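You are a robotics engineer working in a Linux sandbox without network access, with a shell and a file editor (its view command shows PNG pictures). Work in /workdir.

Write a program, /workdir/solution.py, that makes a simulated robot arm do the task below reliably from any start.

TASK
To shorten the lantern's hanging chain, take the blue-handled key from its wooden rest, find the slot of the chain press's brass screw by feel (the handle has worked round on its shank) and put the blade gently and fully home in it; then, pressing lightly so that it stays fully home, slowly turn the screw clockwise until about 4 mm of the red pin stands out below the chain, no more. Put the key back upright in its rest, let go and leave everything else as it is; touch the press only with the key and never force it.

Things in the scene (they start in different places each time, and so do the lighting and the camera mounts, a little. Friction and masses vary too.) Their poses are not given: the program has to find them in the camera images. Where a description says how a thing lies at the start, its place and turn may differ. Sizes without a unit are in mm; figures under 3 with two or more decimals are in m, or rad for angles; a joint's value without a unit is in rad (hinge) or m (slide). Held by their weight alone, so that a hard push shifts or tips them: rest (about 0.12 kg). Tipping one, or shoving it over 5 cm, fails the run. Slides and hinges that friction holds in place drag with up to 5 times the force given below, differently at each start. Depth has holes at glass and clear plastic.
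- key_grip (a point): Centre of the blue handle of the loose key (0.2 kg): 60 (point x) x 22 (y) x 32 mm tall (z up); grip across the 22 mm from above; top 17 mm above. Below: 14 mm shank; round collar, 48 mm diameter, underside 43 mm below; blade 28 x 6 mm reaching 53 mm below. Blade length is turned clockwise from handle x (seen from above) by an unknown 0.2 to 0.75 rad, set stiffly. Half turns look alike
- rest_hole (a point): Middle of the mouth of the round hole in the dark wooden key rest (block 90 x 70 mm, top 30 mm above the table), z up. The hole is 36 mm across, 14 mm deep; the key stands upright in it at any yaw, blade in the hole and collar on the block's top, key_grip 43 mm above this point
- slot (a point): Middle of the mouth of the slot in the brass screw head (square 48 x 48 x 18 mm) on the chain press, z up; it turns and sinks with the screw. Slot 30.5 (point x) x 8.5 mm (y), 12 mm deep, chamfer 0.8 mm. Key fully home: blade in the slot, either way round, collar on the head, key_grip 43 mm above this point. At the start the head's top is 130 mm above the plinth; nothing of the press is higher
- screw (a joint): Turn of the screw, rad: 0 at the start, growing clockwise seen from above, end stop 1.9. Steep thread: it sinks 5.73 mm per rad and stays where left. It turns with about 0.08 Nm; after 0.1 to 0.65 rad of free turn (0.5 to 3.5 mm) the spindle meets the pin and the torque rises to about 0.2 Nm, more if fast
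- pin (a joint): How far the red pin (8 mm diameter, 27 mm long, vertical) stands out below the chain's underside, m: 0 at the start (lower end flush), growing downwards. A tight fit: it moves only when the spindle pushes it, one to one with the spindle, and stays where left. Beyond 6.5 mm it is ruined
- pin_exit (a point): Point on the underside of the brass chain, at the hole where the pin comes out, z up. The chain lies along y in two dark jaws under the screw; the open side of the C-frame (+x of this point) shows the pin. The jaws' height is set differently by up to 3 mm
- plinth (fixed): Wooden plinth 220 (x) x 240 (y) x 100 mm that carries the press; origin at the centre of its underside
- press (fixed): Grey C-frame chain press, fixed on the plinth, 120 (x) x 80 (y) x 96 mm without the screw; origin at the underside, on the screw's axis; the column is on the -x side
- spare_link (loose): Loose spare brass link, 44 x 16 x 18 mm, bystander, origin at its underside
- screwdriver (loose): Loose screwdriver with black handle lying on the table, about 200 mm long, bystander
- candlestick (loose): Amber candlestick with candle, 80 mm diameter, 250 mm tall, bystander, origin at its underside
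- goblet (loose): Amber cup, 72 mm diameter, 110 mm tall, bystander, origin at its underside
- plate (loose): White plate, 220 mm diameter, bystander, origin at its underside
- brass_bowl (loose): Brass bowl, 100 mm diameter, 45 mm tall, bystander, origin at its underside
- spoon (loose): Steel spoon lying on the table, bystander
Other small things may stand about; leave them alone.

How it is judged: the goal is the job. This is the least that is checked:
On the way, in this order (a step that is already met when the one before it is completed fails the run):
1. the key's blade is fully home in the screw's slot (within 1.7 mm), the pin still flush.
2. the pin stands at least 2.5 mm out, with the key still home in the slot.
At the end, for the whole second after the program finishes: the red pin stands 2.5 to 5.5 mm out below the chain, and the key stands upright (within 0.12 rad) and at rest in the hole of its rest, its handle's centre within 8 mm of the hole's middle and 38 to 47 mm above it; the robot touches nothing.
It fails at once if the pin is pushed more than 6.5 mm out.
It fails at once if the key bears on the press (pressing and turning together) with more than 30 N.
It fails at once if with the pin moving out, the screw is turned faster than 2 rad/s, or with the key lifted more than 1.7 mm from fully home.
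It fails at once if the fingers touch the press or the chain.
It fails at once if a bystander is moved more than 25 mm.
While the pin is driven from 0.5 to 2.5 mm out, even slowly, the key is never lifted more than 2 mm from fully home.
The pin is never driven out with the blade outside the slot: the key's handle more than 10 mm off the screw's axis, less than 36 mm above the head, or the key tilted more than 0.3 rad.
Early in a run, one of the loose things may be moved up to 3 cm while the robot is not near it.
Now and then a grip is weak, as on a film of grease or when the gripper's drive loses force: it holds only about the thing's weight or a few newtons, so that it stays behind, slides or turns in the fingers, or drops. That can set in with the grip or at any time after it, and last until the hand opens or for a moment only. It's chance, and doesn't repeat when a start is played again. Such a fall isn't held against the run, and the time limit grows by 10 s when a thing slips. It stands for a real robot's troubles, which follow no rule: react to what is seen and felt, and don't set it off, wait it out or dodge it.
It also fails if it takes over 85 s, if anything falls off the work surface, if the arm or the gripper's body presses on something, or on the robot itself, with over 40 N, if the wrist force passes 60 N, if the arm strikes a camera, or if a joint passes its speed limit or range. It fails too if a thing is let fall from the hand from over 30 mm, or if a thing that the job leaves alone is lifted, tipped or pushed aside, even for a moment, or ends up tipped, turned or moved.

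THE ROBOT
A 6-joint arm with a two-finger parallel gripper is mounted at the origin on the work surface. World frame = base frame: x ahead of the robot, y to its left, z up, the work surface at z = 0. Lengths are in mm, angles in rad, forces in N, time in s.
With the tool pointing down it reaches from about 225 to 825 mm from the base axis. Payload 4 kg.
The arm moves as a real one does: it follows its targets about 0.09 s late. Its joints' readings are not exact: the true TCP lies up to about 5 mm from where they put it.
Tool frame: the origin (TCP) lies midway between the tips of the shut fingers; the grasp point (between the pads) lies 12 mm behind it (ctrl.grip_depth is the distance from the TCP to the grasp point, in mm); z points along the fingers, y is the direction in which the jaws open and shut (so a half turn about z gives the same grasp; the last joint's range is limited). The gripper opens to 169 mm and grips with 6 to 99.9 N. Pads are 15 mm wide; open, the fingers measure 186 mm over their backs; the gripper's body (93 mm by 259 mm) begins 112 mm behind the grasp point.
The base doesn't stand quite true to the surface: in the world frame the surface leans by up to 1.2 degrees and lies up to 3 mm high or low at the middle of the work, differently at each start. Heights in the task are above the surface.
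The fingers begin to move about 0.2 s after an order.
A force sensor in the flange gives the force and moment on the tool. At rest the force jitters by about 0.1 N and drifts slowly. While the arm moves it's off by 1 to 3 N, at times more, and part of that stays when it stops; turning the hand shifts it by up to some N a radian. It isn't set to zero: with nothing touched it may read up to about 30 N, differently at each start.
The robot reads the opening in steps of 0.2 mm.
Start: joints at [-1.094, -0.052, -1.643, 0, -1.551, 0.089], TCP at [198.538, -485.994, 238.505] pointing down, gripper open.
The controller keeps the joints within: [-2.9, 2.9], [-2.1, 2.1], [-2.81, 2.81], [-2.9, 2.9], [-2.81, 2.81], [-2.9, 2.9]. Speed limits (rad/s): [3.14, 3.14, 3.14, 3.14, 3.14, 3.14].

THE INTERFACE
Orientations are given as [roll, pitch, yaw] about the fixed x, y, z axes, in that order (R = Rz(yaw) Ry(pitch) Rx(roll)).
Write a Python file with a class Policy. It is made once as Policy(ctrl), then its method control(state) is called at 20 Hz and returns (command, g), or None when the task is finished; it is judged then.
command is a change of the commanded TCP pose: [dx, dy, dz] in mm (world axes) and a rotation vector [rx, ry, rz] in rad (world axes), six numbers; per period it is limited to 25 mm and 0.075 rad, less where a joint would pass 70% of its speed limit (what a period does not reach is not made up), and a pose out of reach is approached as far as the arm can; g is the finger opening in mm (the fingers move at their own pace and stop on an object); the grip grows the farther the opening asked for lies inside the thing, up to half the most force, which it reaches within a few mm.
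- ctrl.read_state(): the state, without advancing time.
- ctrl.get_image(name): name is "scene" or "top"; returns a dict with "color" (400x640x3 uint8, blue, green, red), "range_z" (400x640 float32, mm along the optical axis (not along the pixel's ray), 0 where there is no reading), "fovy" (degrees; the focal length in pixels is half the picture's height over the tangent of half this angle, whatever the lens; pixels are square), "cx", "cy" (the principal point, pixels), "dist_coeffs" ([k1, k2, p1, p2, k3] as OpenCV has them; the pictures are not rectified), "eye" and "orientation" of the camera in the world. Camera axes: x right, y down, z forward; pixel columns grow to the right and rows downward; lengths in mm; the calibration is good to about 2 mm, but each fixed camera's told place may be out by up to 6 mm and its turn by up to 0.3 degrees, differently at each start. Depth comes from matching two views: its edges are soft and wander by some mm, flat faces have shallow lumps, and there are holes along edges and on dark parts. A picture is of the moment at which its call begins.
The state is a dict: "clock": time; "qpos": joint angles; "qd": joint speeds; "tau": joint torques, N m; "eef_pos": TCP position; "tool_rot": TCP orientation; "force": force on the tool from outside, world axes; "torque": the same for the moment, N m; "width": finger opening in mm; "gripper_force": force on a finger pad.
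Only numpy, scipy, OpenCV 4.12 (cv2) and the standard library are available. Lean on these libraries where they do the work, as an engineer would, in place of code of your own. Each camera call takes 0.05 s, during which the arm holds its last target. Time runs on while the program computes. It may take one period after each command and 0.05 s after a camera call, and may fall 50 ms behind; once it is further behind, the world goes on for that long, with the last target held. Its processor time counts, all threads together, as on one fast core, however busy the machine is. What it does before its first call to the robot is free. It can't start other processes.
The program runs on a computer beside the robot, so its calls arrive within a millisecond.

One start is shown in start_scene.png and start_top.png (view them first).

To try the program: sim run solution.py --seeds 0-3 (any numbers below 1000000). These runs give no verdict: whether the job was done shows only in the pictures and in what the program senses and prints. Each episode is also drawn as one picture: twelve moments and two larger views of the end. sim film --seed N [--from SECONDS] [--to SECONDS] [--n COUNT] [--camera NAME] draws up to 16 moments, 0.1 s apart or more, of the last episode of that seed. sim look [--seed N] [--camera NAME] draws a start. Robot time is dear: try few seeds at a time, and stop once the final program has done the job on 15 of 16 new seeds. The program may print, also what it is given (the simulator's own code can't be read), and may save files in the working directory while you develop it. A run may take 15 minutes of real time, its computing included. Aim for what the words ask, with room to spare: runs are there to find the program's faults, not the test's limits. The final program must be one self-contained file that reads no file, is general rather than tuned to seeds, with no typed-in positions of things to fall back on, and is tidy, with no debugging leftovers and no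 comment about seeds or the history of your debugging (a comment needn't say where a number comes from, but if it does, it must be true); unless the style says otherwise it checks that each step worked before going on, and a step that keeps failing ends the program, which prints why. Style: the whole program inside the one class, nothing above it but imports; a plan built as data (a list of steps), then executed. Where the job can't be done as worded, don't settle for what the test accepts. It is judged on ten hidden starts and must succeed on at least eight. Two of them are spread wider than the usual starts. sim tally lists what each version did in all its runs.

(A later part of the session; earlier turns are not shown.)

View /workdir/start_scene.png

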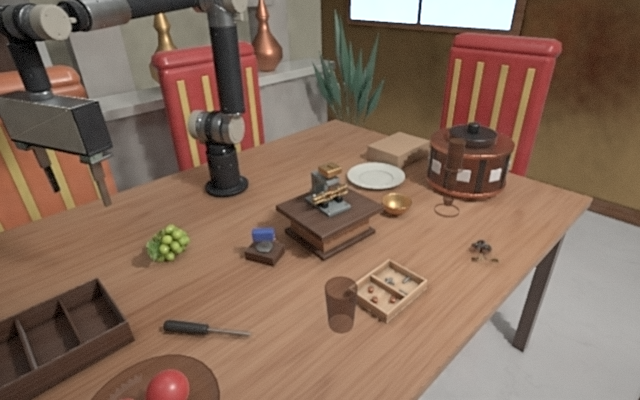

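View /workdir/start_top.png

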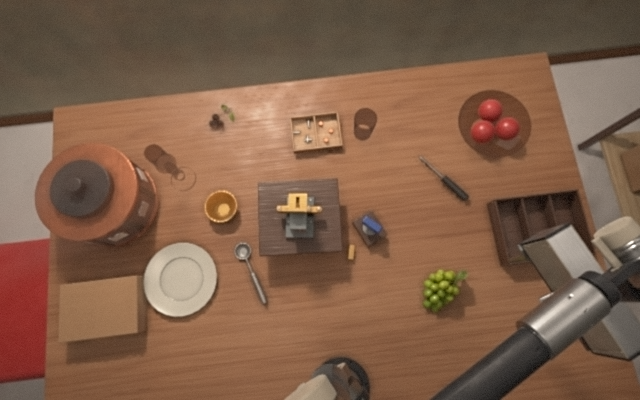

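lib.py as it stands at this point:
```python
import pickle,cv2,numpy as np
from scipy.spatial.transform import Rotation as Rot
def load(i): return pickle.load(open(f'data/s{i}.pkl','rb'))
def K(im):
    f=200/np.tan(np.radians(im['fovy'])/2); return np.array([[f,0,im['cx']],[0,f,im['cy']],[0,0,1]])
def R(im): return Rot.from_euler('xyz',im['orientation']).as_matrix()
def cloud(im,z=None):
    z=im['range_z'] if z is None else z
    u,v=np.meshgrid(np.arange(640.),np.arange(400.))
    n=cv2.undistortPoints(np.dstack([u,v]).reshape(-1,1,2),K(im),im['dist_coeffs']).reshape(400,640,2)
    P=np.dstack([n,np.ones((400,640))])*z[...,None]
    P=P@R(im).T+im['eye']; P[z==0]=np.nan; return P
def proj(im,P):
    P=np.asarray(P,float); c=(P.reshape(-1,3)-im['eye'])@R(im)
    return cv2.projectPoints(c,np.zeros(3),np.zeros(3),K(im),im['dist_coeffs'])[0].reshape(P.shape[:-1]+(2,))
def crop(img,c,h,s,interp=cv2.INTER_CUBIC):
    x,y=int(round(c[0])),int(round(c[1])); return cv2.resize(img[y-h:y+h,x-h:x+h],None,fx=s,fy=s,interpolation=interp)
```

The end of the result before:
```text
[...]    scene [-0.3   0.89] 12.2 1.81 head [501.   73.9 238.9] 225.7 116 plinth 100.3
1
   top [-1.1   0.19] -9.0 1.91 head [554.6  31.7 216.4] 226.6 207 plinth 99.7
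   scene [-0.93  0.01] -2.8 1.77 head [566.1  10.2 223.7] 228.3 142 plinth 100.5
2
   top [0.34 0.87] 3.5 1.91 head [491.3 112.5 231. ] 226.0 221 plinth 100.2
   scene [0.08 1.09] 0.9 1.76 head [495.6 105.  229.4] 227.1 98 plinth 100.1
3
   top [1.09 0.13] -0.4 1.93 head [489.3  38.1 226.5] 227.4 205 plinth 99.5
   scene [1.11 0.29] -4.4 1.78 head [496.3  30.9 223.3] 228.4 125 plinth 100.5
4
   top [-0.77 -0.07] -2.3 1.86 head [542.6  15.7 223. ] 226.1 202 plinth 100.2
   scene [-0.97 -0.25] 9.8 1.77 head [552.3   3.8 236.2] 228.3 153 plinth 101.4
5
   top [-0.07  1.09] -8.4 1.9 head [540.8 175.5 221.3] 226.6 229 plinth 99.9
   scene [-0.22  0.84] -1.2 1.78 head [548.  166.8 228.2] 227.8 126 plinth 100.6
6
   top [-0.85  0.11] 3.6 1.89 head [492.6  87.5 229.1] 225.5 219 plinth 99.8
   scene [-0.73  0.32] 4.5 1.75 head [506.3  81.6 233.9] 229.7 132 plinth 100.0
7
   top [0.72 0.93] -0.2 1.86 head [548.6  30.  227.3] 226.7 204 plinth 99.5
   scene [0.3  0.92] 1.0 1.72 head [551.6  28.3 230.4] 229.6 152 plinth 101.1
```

```bash
cd /workdir; cat > base.py <<'E'
import cv2
import numpy as np
from types import SimpleNamespace
from scipy.optimize import least_squares
from scipy.spatial.transform import Rotation
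import pickle

class Base:
    HANDLE = np.array([60.0, 22.0, 32.0])
    def picture(self, name, frames=1):
        shots = [self.ctrl.get_image(name) for _ in range(frames)]
        depth = np.array([s["range_z"] for s in shots])
        if name not in self.cams:
            s = shots[0]; rows, cols = depth.shape[1:]
            f = rows / 2 / np.tan(np.radians(s["fovy"]) / 2)
            K = np.array([[f, 0, s["cx"]], [0, f, s["cy"]], [0, 0, 1]])
            px = np.dstack(np.meshgrid(np.arange(cols), np.arange(rows))).astype(np.float32)
            rays = cv2.undistortPoints(px.reshape(-1, 1, 2), K, s["dist_coeffs"]).reshape(rows, cols, 2)
            self.cams[name] = SimpleNamespace(K=K, dist=s["dist_coeffs"], eye=np.array(s["eye"], float),
                R=Rotation.from_euler("xyz", s["orientation"]).as_matrix(), rays=np.dstack([rays, np.ones((rows, cols),np.float32)]))
        return SimpleNamespace(cam=self.cams[name], color=np.mean([s["color"] for s in shots], 0, dtype=np.float32),
                               depth=np.where((depth > 0).all(0), depth.mean(0), np.nan))
    @staticmethod
    def points(pic, where):
        return (pic.cam.rays[where] * pic.depth[where][..., None]) @ pic.cam.R.T + pic.cam.eye
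    @staticmethod
    def project(cam, pts):
        local = (np.reshape(pts, (-1, 3)) - cam.eye) @ cam.R
        return cv2.projectPoints(local, np.zeros(3), np.zeros(3), cam.K, cam.dist)[0].reshape(-1, 2)
    def level(self, pics):
        planes=[]
        for pic in pics:
            p = self.points(pic, np.s_[::3, ::3]).reshape(-1, 3)
            p = p[(abs(p[:, 2]) < 30) & (p[:, 0] > 150) & (np.hypot(p[:, 0], p[:, 1]) < 825)]
            A = np.c_[p[:, :2]-[500,0], np.ones(len(p))]; keep = np.ones(len(p), bool)
            for tol in (12, 6, 4, 4):
                c = np.linalg.lstsq(A[keep], p[keep, 2], rcond=None)[0]; keep = abs(A @ c - p[:, 2]) < tol
            n=np.array([-c[0],-c[1],1]); planes.append((n/np.linalg.norm(n),np.array([500,0,c[2]])))
        self.up=np.mean([n for n,_ in planes],0); self.up/=np.linalg.norm(self.up)
        turns=[Rotation.from_rotvec(np.cross(n,self.up)).as_matrix() for n,_ in planes]
        hs=[]
        for pic,T,(n,o) in zip(pics,turns,planes):
            pic.cam.R=T@pic.cam.R; hs.append(self.up@(T@(o-pic.cam.eye)+pic.cam.eye-[500,0,0]))
        h=np.clip(0.35*np.mean(hs),-3,3)
        self.origin=np.array([500,0,h])
        for pic,hc in zip(pics,hs): pic.cam.eye+=self.up*(h-hc)
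        self.lean=Rotation.from_rotvec(np.cross([0,0,1],self.up))
        self.hs=hs
    def to_table(self,p): return (p-self.origin)@self.lean.as_matrix()+[500,0,0]
    def to_world(self,p): return (np.asarray(p)-[500,0,0])@self.lean.as_matrix().T+self.origin
    def find_handle(self,pic):
        b,g,r=cv2.split(pic.color)
        blue=(b-r)/(b+r+20)
        mask=(blue>0.1)&(b>g*1.1)
        n,lab,st,_=cv2.connectedComponentsWithStats(mask.astype(np.uint8))
        best=None
        for i in np.argsort(-st[1:,4])+1:
            if st[i,4]<25: break
            p=self.to_table(self.points(pic,lab==i)); p=p[np.isfinite(p[:,0])]
            if len(p)<10: continue
            c=np.median(p,0)
            if 200<np.hypot(*c[:2])<850 and 50<c[2]<110: best=i;break
        x,y,w,h,_=st[best]
        win=np.s_[y-5:y+h+5,x-5:x+w+5]
        soft=np.clip((blue[win]+0.12)/0.3,0,1)
        px=np.dstack(np.meshgrid(np.arange(x-5,x+w+5),np.arange(y-5,y+h+5))).reshape(-1,2)
        corners=np.array([[i,j,k] for i in(-1,1) for j in(-1,1) for k in(-1,1)])*(self.HANDLE/2-1)
        def res(q):
            uv=self.project(pic.cam,self.to_world(Rotation.from_euler('z',q[2]).apply(corners)+[q[0],q[1],73]))
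            hull=uv[cv2.convexHull(uv.astype(np.float32),returnPoints=False)[:,0]]
            e=np.roll(hull,-1,0)-hull; nn=np.c_[e[:,1],-e[:,0]]/np.linalg.norm(e,axis=1)[:,None]
            d=(px@nn.T-(hull*nn).sum(1)).max(1)
            return np.clip(0.5-(d-q[3])/2.5,0,1)-soft.ravel()
        fits=[least_squares(res,[c[0],c[1],a,0],x_scale=[1,1,.05,.4],max_nfev=20) for a in(-1,0,1)]
        f=min(fits,key=lambda f:f.cost)
        return f.x,f.cost
    def find_head(self,pic):
        p=self.to_table(self.points(pic,np.s_[:,:]))
        b,g,r=cv2.split(pic.color)
        mask=(abs(p[...,2]-230)<12)&(r-b>0.25*r)&(np.hypot(p[...,0],p[...,1])<825)
        mask=cv2.morphologyEx(mask.astype(np.uint8),cv2.MORPH_CLOSE,np.ones((3,3)))
        n,lab,st,_=cv2.connectedComponentsWithStats(mask)
        cands=[]
        for i in range(1,n):
            if not 100<st[i,4]<600: continue
            c=np.nanmean(p[lab==i],0)
            g1=np.arange(-36,36.1,1.0); X,Y=np.meshgrid(g1,g1)
            uv=self.project(pic.cam,self.to_world(np.dstack([X+c[0],Y+c[1],0*X+230]))).reshape(*X.shape,2).astype(np.float32)
            o=cv2.remap(pic.color,uv,None,cv2.INTER_CUBIC)
            val=(o[...,2]+o[...,1])/2-0.5*o[...,0]
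            def box(q,a,b):
                u=(X-q[0])*np.cos(q[2])+(Y-q[1])*np.sin(q[2]); v=-(X-q[0])*np.sin(q[2])+(Y-q[1])*np.cos(q[2])
                return np.clip(.5-(abs(u)-a)/4,0,1)*np.clip(.5-(abs(v)-b)/4,0,1)
            def res(q):
                A=np.c_[box(q,24,24).ravel(),box(q,15.25,4.25).ravel(),np.ones(X.size)]
                return A@np.linalg.lstsq(A,val.ravel(),rcond=None)[0]-val.ravel()
            a=min(np.arange(-1.5,1.6,.15),key=lambda a:(res([0,0,a])**2).sum())
            f=least_squares(res,[0,0,a],x_scale=[1,1,.05],max_nfev=20)
            cands.append((2*f.cost/val.var()/val.size,np.r_[c[:2]+f.x[:2],f.x[2]],o,box(f.x,24,24)-box(f.x,15.25,4.25),f.x))
        return min(cands,key=lambda c:c[0])+(len(cands),)
E
cat > v4.py <<'E'
from base import *
import time
from lib import load
class C:
    def __init__(s,d): s.d=d; s.k=0
    def get_image(s,n): s.k+=1; return s.d[n][s.k%5]
ims=[]
np.set_printoptions(precision=2,suppress=True)
for i in range(8):
    b=Base(); b.ctrl=C(load(i)); b.cams={}; t=time.process_time()
    pics=[b.picture(n,3) for n in('top','scene')]; b.level(pics)
    h=b.find_head(pics[0])
    print(i,np.array(b.hs),[b.find_handle(p) for p in pics],round(h[0],2),h[1],h[4],h[5],time.process_time()-t)
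    o=cv2.resize(h[2],None,fx=4,fy=4).clip(0,255).astype(np.uint8); m=(cv2.resize(h[3],None,fx=4,fy=4)>.5).astype(np.uint8)
    cv2.drawContours(o,cv2.findContours(m,cv2.RETR_LIST,1)[0],-1,(255,0,0),1); ims.append(o)
cv2.imwrite('a.png',np.vstack([np.hstack(ims[:4]),np.hstack(ims[4:])]))
E
OMP_NUM_THREADS=1 python3 v4.py
```

View /workdir/a.png

```text
0 [7.06 9.63] [(array([ 557.96, -174.14,   -0.18,    0.39]), np.float64(5.183314112316867)), (array([ 556.47, -173.41,   -0.2 ,   -1.34]), np.float64(6.810802813591476))] 0.26 [496.53  86.76  -0.  ] [ 0.  0. -0.] 1 0.21683986
1 [-8.81 -1.44] [(array([ 584.71, -163.02,    0.15,    0.47]), np.float64(4.677160804563818)), (array([ 588.  , -166.39,    0.06,   -0.35]), np.float64(21.403689698102358))] 0.18 [554.33  30.96   0.07] [4.01 0.76 0.07] 1 0.24278448200000002
2 [ 2.68 -2.38] [(array([ 465.28, -321.23,   -0.04,    0.04]), np.float64(5.223276459759159)), (array([ 467.53, -318.86,   -0.13,   -0.53]), np.float64(8.238441183254151))] 0.33 [488.53 118.38  -0.  ] [ 0.  0. -0.] 1 0.19967434699999997
3 [-0.52 -5.36] [(array([ 418.73, -192.99,    0.47,    0.03]), np.float64(3.177310527610247)), (array([ 418.45, -187.62,    0.35,   -0.66]), np.float64(5.456763659806221))] 0.22 [496.54  38.53  -0.23] [ 4.14 -1.69 -0.23] 1 0.18129501599999998
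4 [-3.22  8.28] [(array([ 595.45, -209.72,    0.12,   -0.36]), np.float64(3.303161392041895)), (array([ 594.75, -205.56,    0.12,   -2.32]), np.float64(5.5005844942383435))] 0.16 [538.4   12.15  -0.36] [ 3.77 -1.73 -0.36] 1 0.21412443800000003
5 [-8.76 -0.79] [(array([ 583.65, -239.35,    0.35,    0.48]), np.float64(5.425423099697142)), (array([ 583.44, -234.07,    0.19,   -0.53]), np.float64(11.360914665939886))] 0.15 [541.61 177.77  -0.39] [ 2.35  2.02 -0.39] 1 0.2037529870000001
6 [3.68 3.51] [(array([ 534.58, -263.36,   -0.4 ,   -0.74]), np.float64(3.837123481710323)), (array([ 538.93, -264.54,   -0.4 ,   -1.15]), np.float64(9.4057133269992))] 0.26 [489.8   90.62  -0.08] [ 1.31  0.97 -0.08] 1 0.1945800310000001
7 [-1.35 -2.33] [(array([ 423.86, -125.45,    0.5 ,    0.31]), np.float64(3.1862436900953055)), (array([ 424.55, -113.09,    0.4 ,   -0.28]), np.float64(3.402125513768382))] 0.23 [549.32  33.17  -0.17] [ 3.63  0.36 -0.17] 1 0.19078458000000031
```

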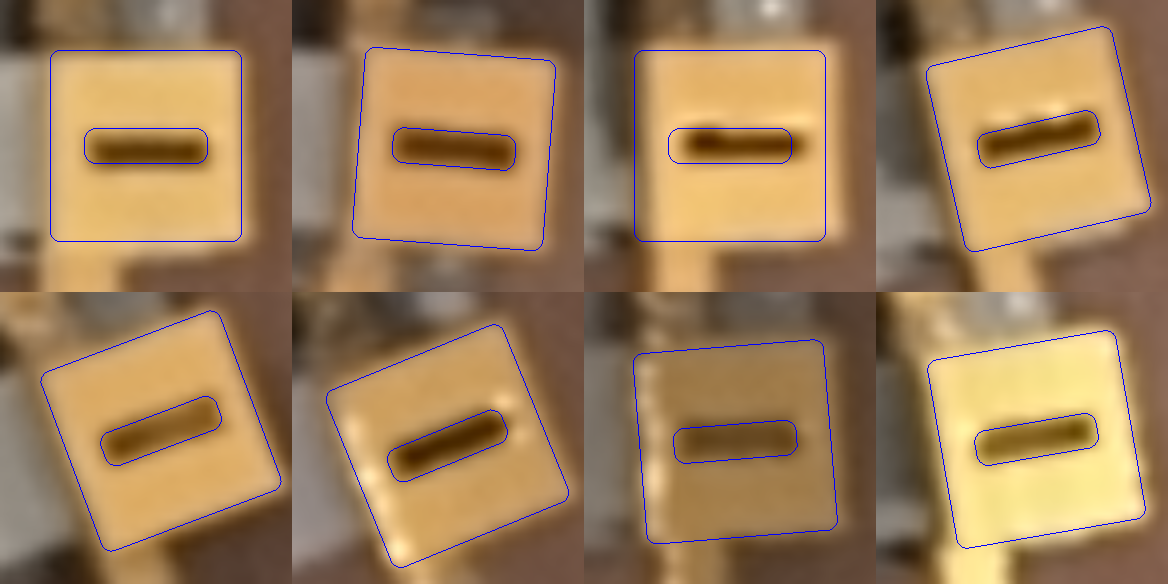

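```bash
cd /workdir; sed -i 's/f=least_squares(res,\[0,0,a\],x_scale=\[1,1,.05\],max_nfev=20)/f=least_squares(res,[0.5,0.5,a],x_scale=[1,1,.05],max_nfev=20)/' base.py
cat > exp1.txt <<'E'

class Policy(Base):
    def __init__(s,ctrl):
        s.ctrl=ctrl; s.cams={}; s.log=[]; s.tag=''; s.imgs=[]
        s.st=ctrl.read_state(); s.g=169
        s.p=s.st['eef_pos'].copy(); s.R=Rotation.from_euler('xyz',s.st['tool_rot'])
        s.gen=s.run()
    def control(s,st):
        s.st=st; s.log.append(dict(st,cmd=s.p.copy(),cr=s.R.as_euler('xyz'),tag=s.tag))
        r=next(s.gen,None)
        if r is None: pickle.dump((s.log,s.imgs),open('/workdir/data/e_%d.pkl'%round(s.cams['top'].eye[0]*10),'wb')); print(round(s.cams['top'].eye[0]*10))
        return r
    def ori(s,yaw): return s.lean*Rotation.from_euler('xyz',[np.pi,0,yaw])
    def step(s,p,R):
        d=np.r_[p-s.p,(R*s.R.inv()).as_rotvec()]; s.p=np.array(p); s.R=R
        return d,s.g
    def move(s,pt,yaw,v=300,w=1.0):
        p1=s.to_world(pt); R1=s.ori(yaw); p0=s.p.copy(); R0=s.R; rv=(R1*R0.inv()).as_rotvec()
        n=max(3,int(max(np.linalg.norm(p1-p0)/v,np.linalg.norm(rv)/w)*1.57/.05)+3)
        for i in range(1,n+1):
            u=.5-.5*np.cos(np.pi*i/n); yield s.step(p0+u*(p1-p0),Rotation.from_rotvec(u*rv)*R0)
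    def wait(s,t):
        for _ in range(round(t/.05)): yield s.step(s.p,s.R)
    def snap(s):
        s.imgs.append((s.tag,s.st,{n:s.ctrl.get_image(n) for n in('top','scene')}))
    def touch(s,d,v,F,maxd):
        yield from s.wait(.5); f0=s.st['force'].copy(); d=s.lean.apply(d)
        for i in range(int(maxd/v/.05)):
            if -(s.st['force']-f0)@d>F: break
            yield s.step(s.p+d*v*.05,s.R)
        yield from s.wait(.6); print(s.tag,s.to_table(s.st['eef_pos']),s.to_table(s.p),s.st['force']-f0)
        for i in range(20): yield s.step(s.p-d*.15,s.R)
        yield from s.wait(.3)
    def run(s):
        np.set_printoptions(precision=2,suppress=True)
        pics=[s.picture(n,3) for n in('top','scene')]; s.level(pics)
        h=s.find_head(pics[0])[1]; kt,ks=[s.find_handle(p)[0] for p in pics]
        k=(kt+ks)/2; h[:2]+=k[:2]-kt[:2]; yaw=kt[2]; print(k,h)
        s.g=60; s.tag='go'
        yield from s.move([k[0],k[1],200],yaw); yield from s.wait(.3); s.snap()
        yield from s.move([k[0],k[1],61],yaw); yield from s.wait(.4); s.snap()
        s.tag='close'
        for g in np.arange(40,10,-1.5): s.g=g; yield from s.wait(.05)
        yield from s.wait(.6); s.snap(); s.tag='lift'
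        yield from s.move([k[0],k[1],100],yaw,100); yield from s.wait(.5); s.snap()
        yield from s.move([k[0],k[1],300],yaw); 
        a=h[2]; ex=np.array([np.cos(a),np.sin(a),0]); ey=np.array([-np.sin(a),np.cos(a),0]); c=np.array([h[0],h[1],0]); ez=np.array([0,0,1.])
        Z=230+31
        s.tag='carry'
        yield from s.move(c-62*ey+300*ez,a); yield from s.move(c-62*ey+(Z-9)*ez,a); yield from s.wait(.3); s.snap()
        s.tag='y0'; yield from s.touch(ey,6,4,28)
        s.tag='y0b'; yield from s.touch(ey,3,4,28)
        for da in(.7,-.7):
            s.tag='m'; yield from s.move(s.to_table(s.p)-4*ey,a+da)
            s.tag='y%.1f'%da; yield from s.touch(ey,4,4,28)
        s.tag='m'
        yield from s.move(s.to_table(s.p)-4*ey+35*ez,a); yield from s.move(c+62*ey+(Z+26)*ez,a); yield from s.move(c+62*ey+(Z-9)*ez,a)
        s.tag='y+'; yield from s.touch(-ey,4,4,28)
        s.tag='m'
        yield from s.move(s.to_table(s.p)+4*ey+35*ez,a); yield from s.move(c+62*ex+(Z+26)*ez,a); yield from s.move(c+62*ex+(Z-9)*ez,a)
        s.tag='x+'; yield from s.touch(-ex,4,4,28)
        s.tag='m'
        yield from s.move(s.to_table(s.p)+4*ex+35*ez,a); yield from s.move(c+(Z+20)*ez,a-.5)
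        s.tag='z'; yield from s.touch(-ez,4,4,20); s.snap()
E
cat base.py exp1.txt > exp.py; sim run exp.py --seeds 0,7 || sim run exp.py --seeds 0-1; ls pics data
```

```text
seed 0: ran (56.13 s, 0.12 s of it while the program computed)
  peaks (forces smoothed over 0.04 s; joint_speed as a share of its limit): {'wrist_N': 8.76, 'joint_speed': 0.31}
  printed:
    [ 557.05 -173.69   -0.19   -0.48] [495.81  89.2   -0.05]
    y0 [492.09  38.51 253.83] [493.46  43.16 252.  ] [-1.07 -7.26  0.54]
    y0b [491.99  38.6  253.69] [493.45  43.01 252.  ] [-0.2  -4.18  0.61]
    y0.7 [491.7   38.59 253.33] [493.45  43.01 252.  ] [ 0.03 -6.51 -0.03]
    y-0.7 [491.91  38.27 253.82] [493.42  42.41 252.  ] [-1.03 -6.26  0.31]
    y+ [497.11 132.11 253.69] [498.   132.35 252.  ] [1.25 5.76 0.06]
    x+ [541.49  85.52 253.89] [541.35  86.88 252.  ] [ 5.42 -0.04 -0.22]
    z [494.31  87.64 271.27] [495.81  89.2  268.8 ] [-1.34  0.15  7.05]
    2570
seed 7: ran (55.73 s, 0.13 s of it while the program computed)
  peaks (forces smoothed over 0.04 s; joint_speed as a share of its limit): {'wrist_N': 9.04, 'joint_speed': 0.37}
  printed:
    [ 424.25 -119.2     0.45    0.02] [549.74  39.42  -0.17]
    y0 [539.8  -13.11 253.86] [541.49  -8.37 252.  ] [-2.94 -6.7   0.23]
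    y0b [539.72 -12.96 253.74] [541.54  -8.07 252.  ] [-0.81 -4.11  0.88]
    y0.7 [539.28 -13.29 253.36] [541.44  -8.66 252.  ] [-1.08 -5.46 -0.03]
    y-0.7 [539.64 -12.76 253.88] [541.51  -8.27 252.  ] [-1.67 -5.66  0.31]
    y+ [555.91  79.24 253.65] [556.66  79.43 252.  ] [ 2.17  5.87 -0.1 ]
    x+ [597.7   29.58 253.95] [597.64  31.15 252.  ] [ 6.66 -0.25 -1.21]
    z [548.35  37.8  272.24] [549.74  39.42 269.8 ] [-1.54  0.04  7.69]
    2254
seed 0 drawn, picture: /workdir/pics/film_10_0.png
seed 7 drawn, picture: /workdir/pics/film_10_7.png
2 run
data:
e_2254.pkl
e_2570.pkl
s0.pkl
s1.pkl
s2.pkl
s3.pkl
s4.pkl
s5.pkl
s6.pkl
s7.pkl

pics:
film_10_0.png
film_10_7.png
```

View /workdir/pics/film_10_0.png

```bash
cd /workdir; cat > plot.py <<'E'
import numpy as np,cv2
def plot(t,panels,fn,tags=None,W=1700,H=190):
    out=[]
    for name,Y in panels:
        Y=np.array(Y,float).reshape(len(t),-1); im=np.full((H,W,3),255,np.uint8)
        lo,hi=np.nanmin(Y),np.nanmax(Y); hi+=1e-9
        X=((np.array(t)-t[0])/(t[-1]-t[0])*(W-70)+60)
        for f in np.linspace(0,1,5):
            y=int(H-10-f*(H-30)); cv2.line(im,(60,y),(W,y),(225,)*3); cv2.putText(im,'%.3g'%(lo+f*(hi-lo)),(0,y+4),0,.42,(0,0,0))
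        if tags:
            for i in range(len(t)):
                if i==0 or tags[i]!=tags[i-1]: cv2.line(im,(int(X[i]),0),(int(X[i]),H),(200,)*3); cv2.putText(im,'%s %.1f'%(tags[i],t[i]) if not out else '',(int(X[i]),22+11*(i%3)),0,.38,(0,0,0))
        for j in range(Y.shape[1]):
            cv2.polylines(im,[np.c_[X,H-10-(Y[:,j]-lo)/(hi-lo)*(H-30)].astype(np.int32)],False,[(0,0,220),(0,150,0),(220,0,0),(0,150,200),(200,0,200),(0,0,0)][j],1,cv2.LINE_AA)
        cv2.putText(im,name,(70,11),0,.45,(0,0,0)); out.append(im)
    cv2.imwrite(fn,np.vstack(out))
E
cat > p1.py <<'E'
import pickle,sys
from plot import *
L,I=pickle.load(open(sys.argv[1],'rb'))
G=lambda k:np.array([l[k] for l in L])
t=G('clock');F=G('force');T=G('torque');e=G('eef_pos')-G('cmd')
plot(t,[('F',F-F[0]),('Txy',(T-T[0])[:,:2]),('Tz',(T-T[0])[:,2]),('err',e.clip(-5,5)),('yaw err',(G('tool_rot')-G('cr'))[:,2].clip(-.02,.02)),('w,gf',np.c_[G('width').clip(0,60),G('gripper_force')]),('yaw',G('cr')[:,2])],'a.png',list(G('tag')))
np.set_printoptions(precision=3,suppress=True,linewidth=200)
for l in L:
    if l['tag'] in('y0b','close'): print(l['tag'],round(l['clock'],2),l['cmd'],l['eef_pos'],l['force']-F[0],l['torque']-T[0],round(l['width'],1),round(l['gripper_force'],1))
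E
python3 p1.py data/e_2570.pkl
```

View /workdir/a.png

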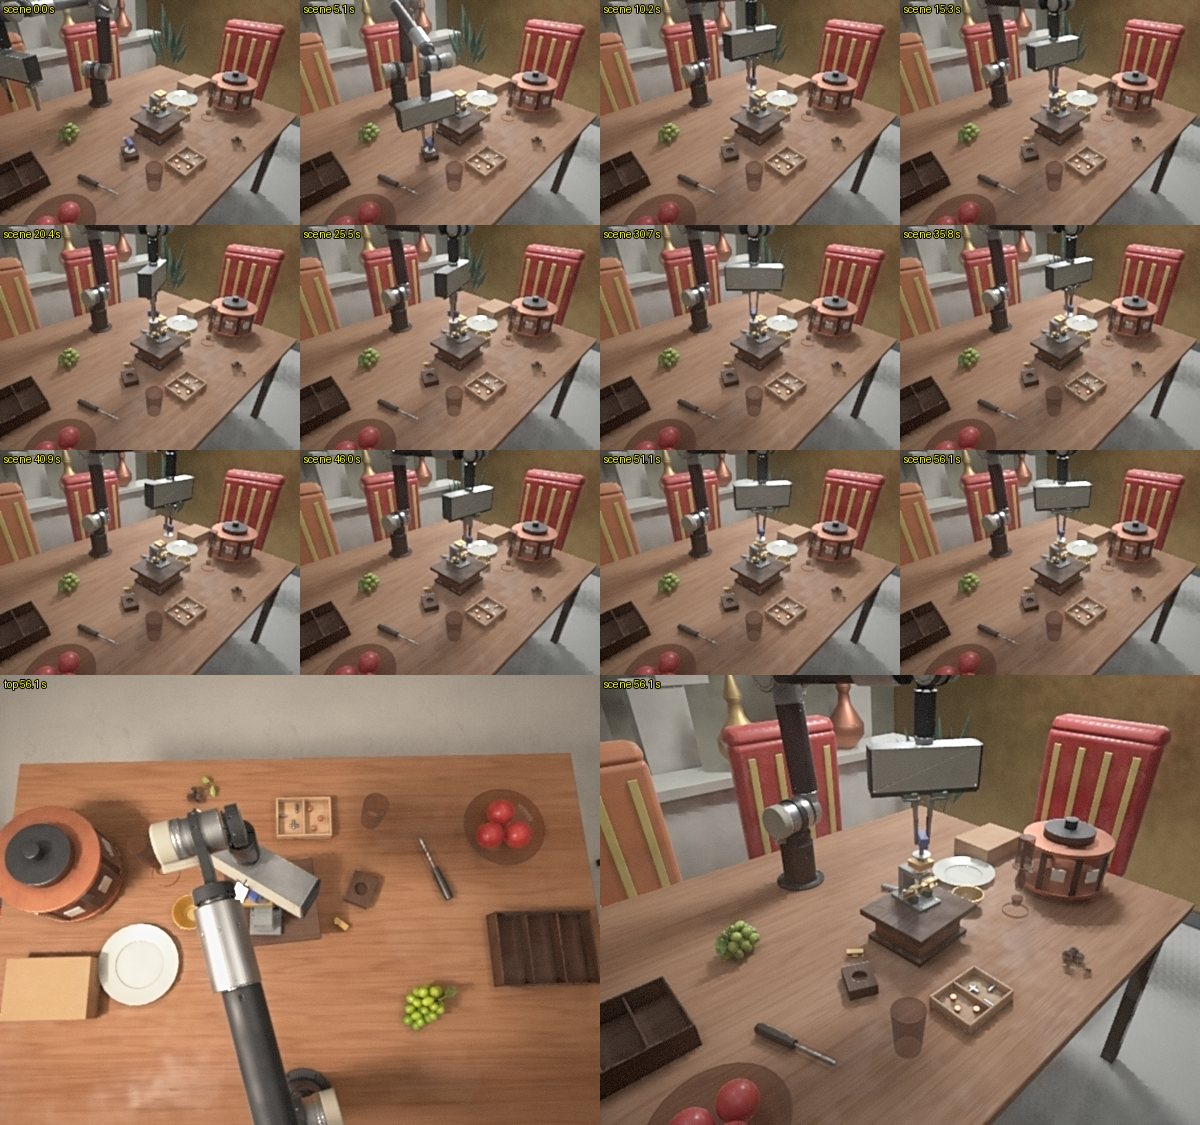

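```text
close 4.83 [ 557.331 -174.547   61.1  ] [ 555.777 -176.004   62.545] [-10.567  -3.127  -0.354] [-0.272  0.27  -0.039] 60.0 0.0
close 4.88 [ 557.331 -174.547   61.1  ] [ 555.759 -175.997   62.522] [-10.395  -3.292  -0.28 ] [-0.296  0.268 -0.018] 60.0 0.0
close 4.92 [ 557.331 -174.547   61.1  ] [ 555.728 -176.006   62.489] [-10.448  -3.277  -0.367] [-0.295  0.267 -0.034] 60.0 0.0
close 4.97 [ 557.331 -174.547   61.1  ] [ 555.719 -175.993   62.476] [-10.404  -3.264  -0.521] [-0.283  0.251 -0.026] 60.0 0.0
close 5.03 [ 557.331 -174.547   61.1  ] [ 555.722 -175.997   62.486] [-10.567  -3.101  -0.36 ] [-0.277  0.246 -0.027] 54.5 0.0
close 5.08 [ 557.331 -174.547   61.1  ] [ 555.724 -175.995   62.481] [-10.296  -3.31   -0.327] [-0.275  0.261 -0.014] 45.2 0.0
close 5.12 [ 557.331 -174.547   61.1  ] [ 555.708 -175.982   62.452] [-10.76   -3.218  -0.309] [-0.29   0.267 -0.015] 39.9 0.0
close 5.17 [ 557.331 -174.547   61.1  ] [ 555.713 -175.987   62.466] [-10.575  -3.275  -0.192] [-0.296  0.27  -0.025] 37.0 0.0
close 5.22 [ 557.331 -174.547   61.1  ] [ 555.704 -175.987   62.46 ] [-10.452  -3.087  -0.351] [-0.281  0.277 -0.04 ] 35.1 0.0
close 5.28 [ 557.331 -174.547   61.1  ] [ 555.695 -175.99    62.447] [-10.515  -3.28   -0.221] [-0.274  0.253 -0.017] 33.3 0.0
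close 5.33 [ 557.331 -174.547   61.1  ] [ 555.706 -175.99    62.463] [-10.276  -3.23   -0.262] [-0.275  0.267 -0.04 ] 31.8 0.0
close 5.38 [ 557.331 -174.547   61.1  ] [ 555.69  -175.987   62.445] [-10.41   -3.045  -0.226] [-0.281  0.269 -0.015] 30.4 0.0
close 5.42 [ 557.331 -174.547   61.1  ] [ 555.693 -175.987   62.457] [-10.436  -3.35   -0.243] [-0.272  0.267 -0.029] 28.7 0.0
close 5.47 [ 557.331 -174.547   61.1  ] [ 555.697 -175.984   62.454] [-10.515  -3.26   -0.219] [-0.275  0.277 -0.011] 27.3 0.0
close 5.53 [ 557.331 -174.547   61.1  ] [ 555.69  -175.988   62.449] [-10.443  -3.493  -0.269] [-0.266  0.243 -0.028] 25.8 0.0
close 5.58 [ 557.331 -174.547   61.1  ] [ 555.703 -175.98    62.455] [-10.298  -3.205  -0.577] [-0.274  0.259 -0.016] 24.3 0.0
close 5.62 [ 557.331 -174.547   61.1  ] [ 555.68  -176.022   62.443] [-10.623  -3.22   -0.125] [-0.36   0.273 -0.025] 22.9 0.2
close 5.67 [ 557.331 -174.547   61.1  ] [ 555.689 -175.991   62.436] [-10.134  -3.135  -0.048] [-0.319  0.29  -0.037] 21.8 45.3
close 5.72 [ 557.331 -174.547   61.1  ] [ 555.689 -175.991   62.446] [-10.471  -3.516  -0.121] [-0.363  0.278 -0.015] 21.8 49.9
close 5.78 [ 557.331 -174.547   61.1  ] [ 555.702 -175.993   62.46 ] [-10.383  -3.453   0.143] [-0.343  0.257 -0.033] 21.8 49.9
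close 5.83 [ 557.331 -174.547   61.1  ] [ 555.699 -175.991   62.457] [-10.467  -3.492  -0.287] [-0.332  0.271 -0.017] 21.8 49.9
close 5.88 [ 557.331 -174.547   61.1  ] [ 555.689 -175.984   62.439] [-10.502  -3.602  -0.121] [-0.328  0.268 -0.033] 21.8 49.9
close 5.92 [ 557.331 -174.547   61.1  ] [ 555.697 -175.995   62.454] [-10.311  -3.335  -0.172] [-0.332  0.275 -0.033] 21.8 49.9
close 5.97 [ 557.331 -174.547   61.1  ] [ 555.69  -175.987   62.446] [-10.525  -3.333  -0.085] [-0.318  0.274 -0.033] 21.8 49.9
close 6.03 [ 557.331 -174.547   61.1  ] [ 555.709 -175.997   62.462] [-10.349  -3.378  -0.147] [-0.339  0.283 -0.016] 21.8 49.9
close 6.08 [ 557.331 -174.547   61.1  ] [ 555.688 -176.      62.449] [-10.534  -3.585  -0.05 ] [-0.318  0.265 -0.045] 21.8 49.9
close 6.12 [ 557.331 -174.547   61.1  ] [ 555.684 -175.987   62.442] [-10.43   -3.449  -0.16 ] [-0.31   0.265 -0.031] 21.8 49.9
close 6.17 [ 557.331 -174.547   61.1  ] [ 555.695 -175.991   62.456] [-10.435  -3.432  -0.221] [-0.343  0.282 -0.008] 21.8 49.9
close 6.22 [ 557.331 -174.547   61.1  ] [ 555.681 -175.994   62.44 ] [-10.563  -3.447  -0.475] [-0.315  0.271 -0.008] 21.8 49.9
close 6.28 [ 557.331 -174.547   61.1  ] [ 555.688 -175.995   62.448] [-10.398  -3.398  -0.055] [-0.319  0.282 -0.033] 21.8 49.9
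close 6.33 [ 557.331 -174.547   61.1  ] [ 555.684 -175.995   62.442] [-10.411  -3.722  -0.175] [-0.322  0.266 -0.01 ] 21.8 49.9
close 6.38 [ 557.331 -174.547   61.1  ] [ 555.702 -175.994   62.45 ] [-10.241  -3.282  -0.515] [-0.321  0.273 -0.014] 21.8 49.9
y0b 16.12 [494.502  36.555 255.441] [493.225  34.485 257.056] [-11.506  -9.044  -1.498] [-1.795  0.442 -0.031] 21.8 50.0
y0b 16.18 [494.502  36.555 255.441] [493.217  34.49  257.039] [-11.806  -9.07   -1.15 ] [-1.77   0.44  -0.012] 21.8 50.0
y0b 16.23 [494.502  36.555 255.441] [493.225  34.484 257.06 ] [-11.617  -9.056  -1.371] [-1.784  0.419 -0.018] 21.8 50.0
y0b 16.27 [494.502  36.555 255.441] [493.22   34.484 257.051] [-11.75   -9.072  -1.063] [-1.786  0.421 -0.037] 21.8 50.0
y0b 16.32 [494.502  36.555 255.441] [493.229  34.48  257.066] [-11.933  -9.127  -1.125] [-1.786  0.429 -0.034] 21.8 50.0
y0b 16.38 [494.502  36.555 255.441] [493.22   34.485 257.052] [-11.915  -9.23   -1.439] [-1.774  0.431 -0.032] 21.8 50.0
y0b 16.43 [494.502  36.555 255.441] [493.222  34.478 257.045] [-11.743  -8.881  -1.116] [-1.766  0.43  -0.031] 21.8 50.0
y0b 16.48 [494.502  36.555 255.441] [493.224  34.478 257.05 ] [-11.804  -8.772  -1.291] [-1.771  0.408 -0.033] 21.8 50.0
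y0b 16.52 [494.502  36.555 255.441] [493.217  34.474 257.051] [-11.815  -8.862  -1.025] [-1.781  0.447 -0.022] 21.8 50.0
y0b 16.57 [494.502  36.555 255.441] [493.216  34.484 257.058] [-11.793  -8.971  -1.273] [-1.776  0.419 -0.037] 21.8 50.0
y0b 16.62 [494.51   36.705 255.444] [493.216  34.488 257.046] [-11.739  -9.019  -1.188] [-1.761  0.421 -0.023] 21.8 50.0
y0b 16.68 [494.517  36.855 255.446] [493.223  34.48  257.049] [-11.681  -9.036  -1.127] [-1.791  0.433 -0.033] 21.8 50.0
y0b 16.73 [494.525  37.005 255.448] [493.222  34.491 257.052] [-11.675  -8.927  -1.388] [-1.776  0.45  -0.019] 21.8 50.0
y0b 16.77 [494.533  37.155 255.45 ] [493.218  34.483 257.057] [-11.717  -9.014  -1.129] [-1.769  0.427 -0.029] 21.8 50.0
y0b 16.82 [494.54   37.304 255.452] [493.213  34.487 257.044] [-11.668  -9.088  -1.128] [-1.771  0.433 -0.028] 21.8 50.0
y0b 16.88 [494.548  37.454 255.454] [493.213  34.488 257.037] [-11.68   -8.833  -1.201] [-1.772  0.421 -0.038] 21.8 50.0
y0b 16.93 [494.555  37.604 255.456] [493.213  34.475 257.035] [-11.607  -9.093  -1.165] [-1.774  0.463 -0.014] 21.8 50.0
y0b 16.98 [494.563  37.754 255.458] [493.225  34.478 257.058] [-11.86   -9.162  -1.161] [-1.781  0.448 -0.031] 21.8 50.0
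y0b 17.02 [494.571  37.903 255.46 ] [493.206  34.508 257.045] [-11.91   -9.468  -0.95 ] [-1.845  0.458 -0.021] 21.8 50.0
y0b 17.07 [494.578  38.053 255.463] [493.21   34.556 257.059] [-11.903  -9.376  -0.773] [-1.948  0.455 -0.019] 21.8 50.0
y0b 17.12 [494.586  38.203 255.465] [493.206  34.598 257.068] [-11.755 -10.272  -0.377] [-2.075  0.463 -0.021] 21.8 50.0
y0b 17.18 [494.594  38.353 255.467] [493.192  34.648 257.045] [-11.775 -10.381  -0.675] [-2.175  0.47  -0.036] 21.8 50.0
y0b 17.23 [494.601  38.503 255.469] [493.202  34.707 257.067] [-11.749 -11.152  -0.507] [-2.304  0.462 -0.028] 21.8 50.0
y0b 17.27 [494.609  38.652 255.471] [493.195  34.748 257.07 ] [-11.66  -11.306  -0.445] [-2.445  0.441 -0.051] 21.8 50.0
y0b 17.32 [494.617  38.802 255.473] [493.189  34.802 257.085] [-11.827 -11.975  -0.47 ] [-2.563  0.468 -0.02 ] 21.8 50.0
y0b 17.38 [494.624  38.952 255.475] [493.18   34.867 257.065] [-11.62  -12.497  -0.551] [-2.693  0.433 -0.026] 21.8 50.0
y0b 17.43 [494.632  39.102 255.477] [493.187  34.88  257.076] [-11.741 -12.646  -0.579] [-2.71   0.437 -0.054] 21.8 50.0
y0b 17.48 [494.639  39.252 255.479] [493.187  34.919 257.084] [-11.788 -12.507  -0.618] [-2.759  0.467 -0.046] 21.8 50.0
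y0b 17.52 [494.647  39.401 255.482] [493.192  34.943 257.097] [-11.98  -13.006  -0.491] [-2.847  0.468 -0.024] 21.8 50.0
y0b 17.57 [494.647  39.401 255.482] [493.202  34.967 257.123] [-12.143 -13.382  -0.645] [-2.882  0.497 -0.034] 21.8 50.0
y0b 17.62 [494.647  39.401 255.482] [493.187  34.965 257.116] [-11.939 -13.431  -0.78 ] [-2.892  0.506 -0.043] 21.8 50.0
y0b 17.68 [494.647  39.401 255.482] [493.195  34.97  257.103] [-11.946 -13.467  -0.858] [-2.889  0.516 -0.035] 21.8 50.0
y0b 17.73 [494.647  39.401 255.482] [493.189  34.963 257.113] [-12.202 -13.157  -0.948] [-2.907  0.488 -0.039] 21.8 50.0
y0b 17.77 [494.647  39.401 255.482] [493.201  34.959 257.125] [-11.749 -13.216  -0.687] [-2.882  0.487 -0.043] 21.8 50.0
y0b 17.82 [494.647  39.401 255.482] [493.189  34.962 257.129] [-11.763 -13.462  -0.778] [-2.894  0.501 -0.041] 21.8 50.0
y0b 17.88 [494.647  39.401 255.482] [493.194  34.967 257.115] [-11.992 -13.349  -0.895] [-2.889  0.493 -0.031] 21.8 50.0
y0b 17.93 [494.647  39.401 255.482] [493.188  34.966 257.113] [-12.045 -13.22   -0.803] [-2.886  0.497 -0.042] 21.8 50.0
y0b 17.98 [494.647  39.401 255.482] [493.194  34.965 257.105] [-12.102 -13.129  -0.618] [-2.885  0.476 -0.027] 21.8 50.0
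y0b 18.02 [494.647  39.401 255.482] [493.19   34.966 257.11 ] [-11.744 -13.248  -0.447] [-2.873  0.493 -0.032] 21.8 50.0
y0b 18.07 [494.647  39.401 255.482] [493.197  34.965 257.113] [-11.864 -13.311  -0.625] [-2.886  0.489 -0.055] 21.8 50.0
y0b 18.12 [494.647  39.401 255.482] [493.189  34.967 257.114] [-11.993 -13.152  -0.667] [-2.889  0.479 -0.025] 21.8 50.0
y0b 18.18 [494.639  39.252 255.479] [493.198  34.963 257.118] [-11.72  -13.196  -0.873] [-2.876  0.495 -0.034] 21.8 50.0
y0b 18.23 [494.632  39.102 255.477] [493.197  34.97  257.119] [-11.979 -13.545  -0.683] [-2.884  0.465 -0.035] 21.8 50.0
y0b 18.27 [494.624  38.952 255.475] [493.191  34.967 257.112] [-12.143 -13.244  -0.893] [-2.873  0.48  -0.016] 21.8 50.0
y0b 18.32 [494.617  38.802 255.473] [493.189  34.969 257.11 ] [-11.948 -13.427  -0.742] [-2.893  0.492 -0.046] 21.8 50.0
y0b 18.38 [494.609  38.652 255.471] [493.191  34.962 257.115] [-12.133 -13.105  -0.643] [-2.868  0.488 -0.039] 21.8 50.0
y0b 18.43 [494.601  38.503 255.469] [493.193  34.965 257.11 ] [-11.941 -13.251  -0.492] [-2.898  0.468 -0.032] 21.8 50.0
y0b 18.48 [494.594  38.353 255.467] [493.202  34.974 257.121] [-11.738 -13.379  -0.644] [-2.874  0.468 -0.058] 21.8 50.0
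y0b 18.52 [494.586  38.203 255.465] [493.189  34.957 257.103] [-11.858 -13.41   -0.393] [-2.904  0.468 -0.059] 21.8 50.0
y0b 18.57 [494.578  38.053 255.463] [493.197  34.96  257.11 ] [-11.828 -13.206  -0.362] [-2.853  0.454 -0.048] 21.8 50.0
y0b 18.62 [494.571  37.903 255.46 ] [493.203  34.913 257.109] [-11.859 -12.752  -1.372] [-2.748  0.443 -0.049] 21.8 50.0
y0b 18.68 [494.563  37.754 255.458] [493.2    34.868 257.093] [-11.653 -12.275  -1.116] [-2.628  0.436 -0.028] 21.8 50.0
y0b 18.73 [494.555  37.604 255.456] [493.199  34.815 257.085] [-11.952 -11.716  -1.471] [-2.493  0.442 -0.027] 21.8 50.0
y0b 18.77 [494.548  37.454 255.454] [493.209  34.778 257.09 ] [-11.966 -11.39   -1.826] [-2.374  0.425 -0.029] 21.8 50.0
y0b 18.82 [494.54   37.304 255.452] [493.215  34.71  257.066] [-11.692 -10.979  -2.025] [-2.232  0.439 -0.016] 21.8 50.0
y0b 18.88 [494.533  37.155 255.45 ] [493.22   34.668 257.084] [-11.792 -10.554  -2.318] [-2.101  0.428 -0.035] 21.8 50.0
y0b 18.93 [494.525  37.005 255.448] [493.232  34.62  257.073] [-11.602 -10.264  -2.361] [-1.999  0.404 -0.042] 21.8 50.0
y0b 18.98 [494.517  36.855 255.446] [493.226  34.607 257.056] [-11.792 -10.235  -2.51 ] [-1.942  0.402 -0.031] 21.8 50.0
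y0b 19.02 [494.51   36.705 255.444] [493.217  34.578 257.041] [-11.377 -10.038  -2.631] [-1.909  0.378 -0.035] 21.8 50.0
y0b 19.07 [494.502  36.555 255.441] [493.21   34.543 257.026] [-11.268 -10.092  -2.531] [-1.847  0.4   -0.031] 21.8 50.0
y0b 19.12 [494.494  36.406 255.439] [493.211  34.524 257.016] [-11.216  -9.697  -2.396] [-1.8    0.369 -0.043] 21.8 50.0
y0b 19.18 [494.494  36.406 255.439] [493.205  34.511 257.007] [-11.299  -9.156  -2.529] [-1.782  0.355 -0.045] 21.8 50.0
y0b 19.23 [494.494  36.406 255.439] [493.204  34.514 257.017] [-11.076  -9.553  -2.141] [-1.822  0.345 -0.024] 21.8 50.0
y0b 19.27 [494.494  36.406 255.439] [493.202  34.518 257.008] [-11.32   -9.51   -2.244] [-1.848  0.345 -0.039] 21.8 50.0
y0b 19.32 [494.494  36.406 255.439] [493.195  34.512 257.004] [-11.184  -9.294  -2.488] [-1.844  0.333 -0.035] 21.8 50.0
y0b 19.38 [494.494  36.406 255.439] [493.197  34.514 257.003] [-11.424  -9.456  -2.427] [-1.836  0.351 -0.047] 21.8 50.0
y0b 19.43 [494.494  36.406 255.439] [493.199  34.51  257.004] [-11.209  -9.424  -2.294] [-1.843  0.331 -0.031] 21.8 50.0
```

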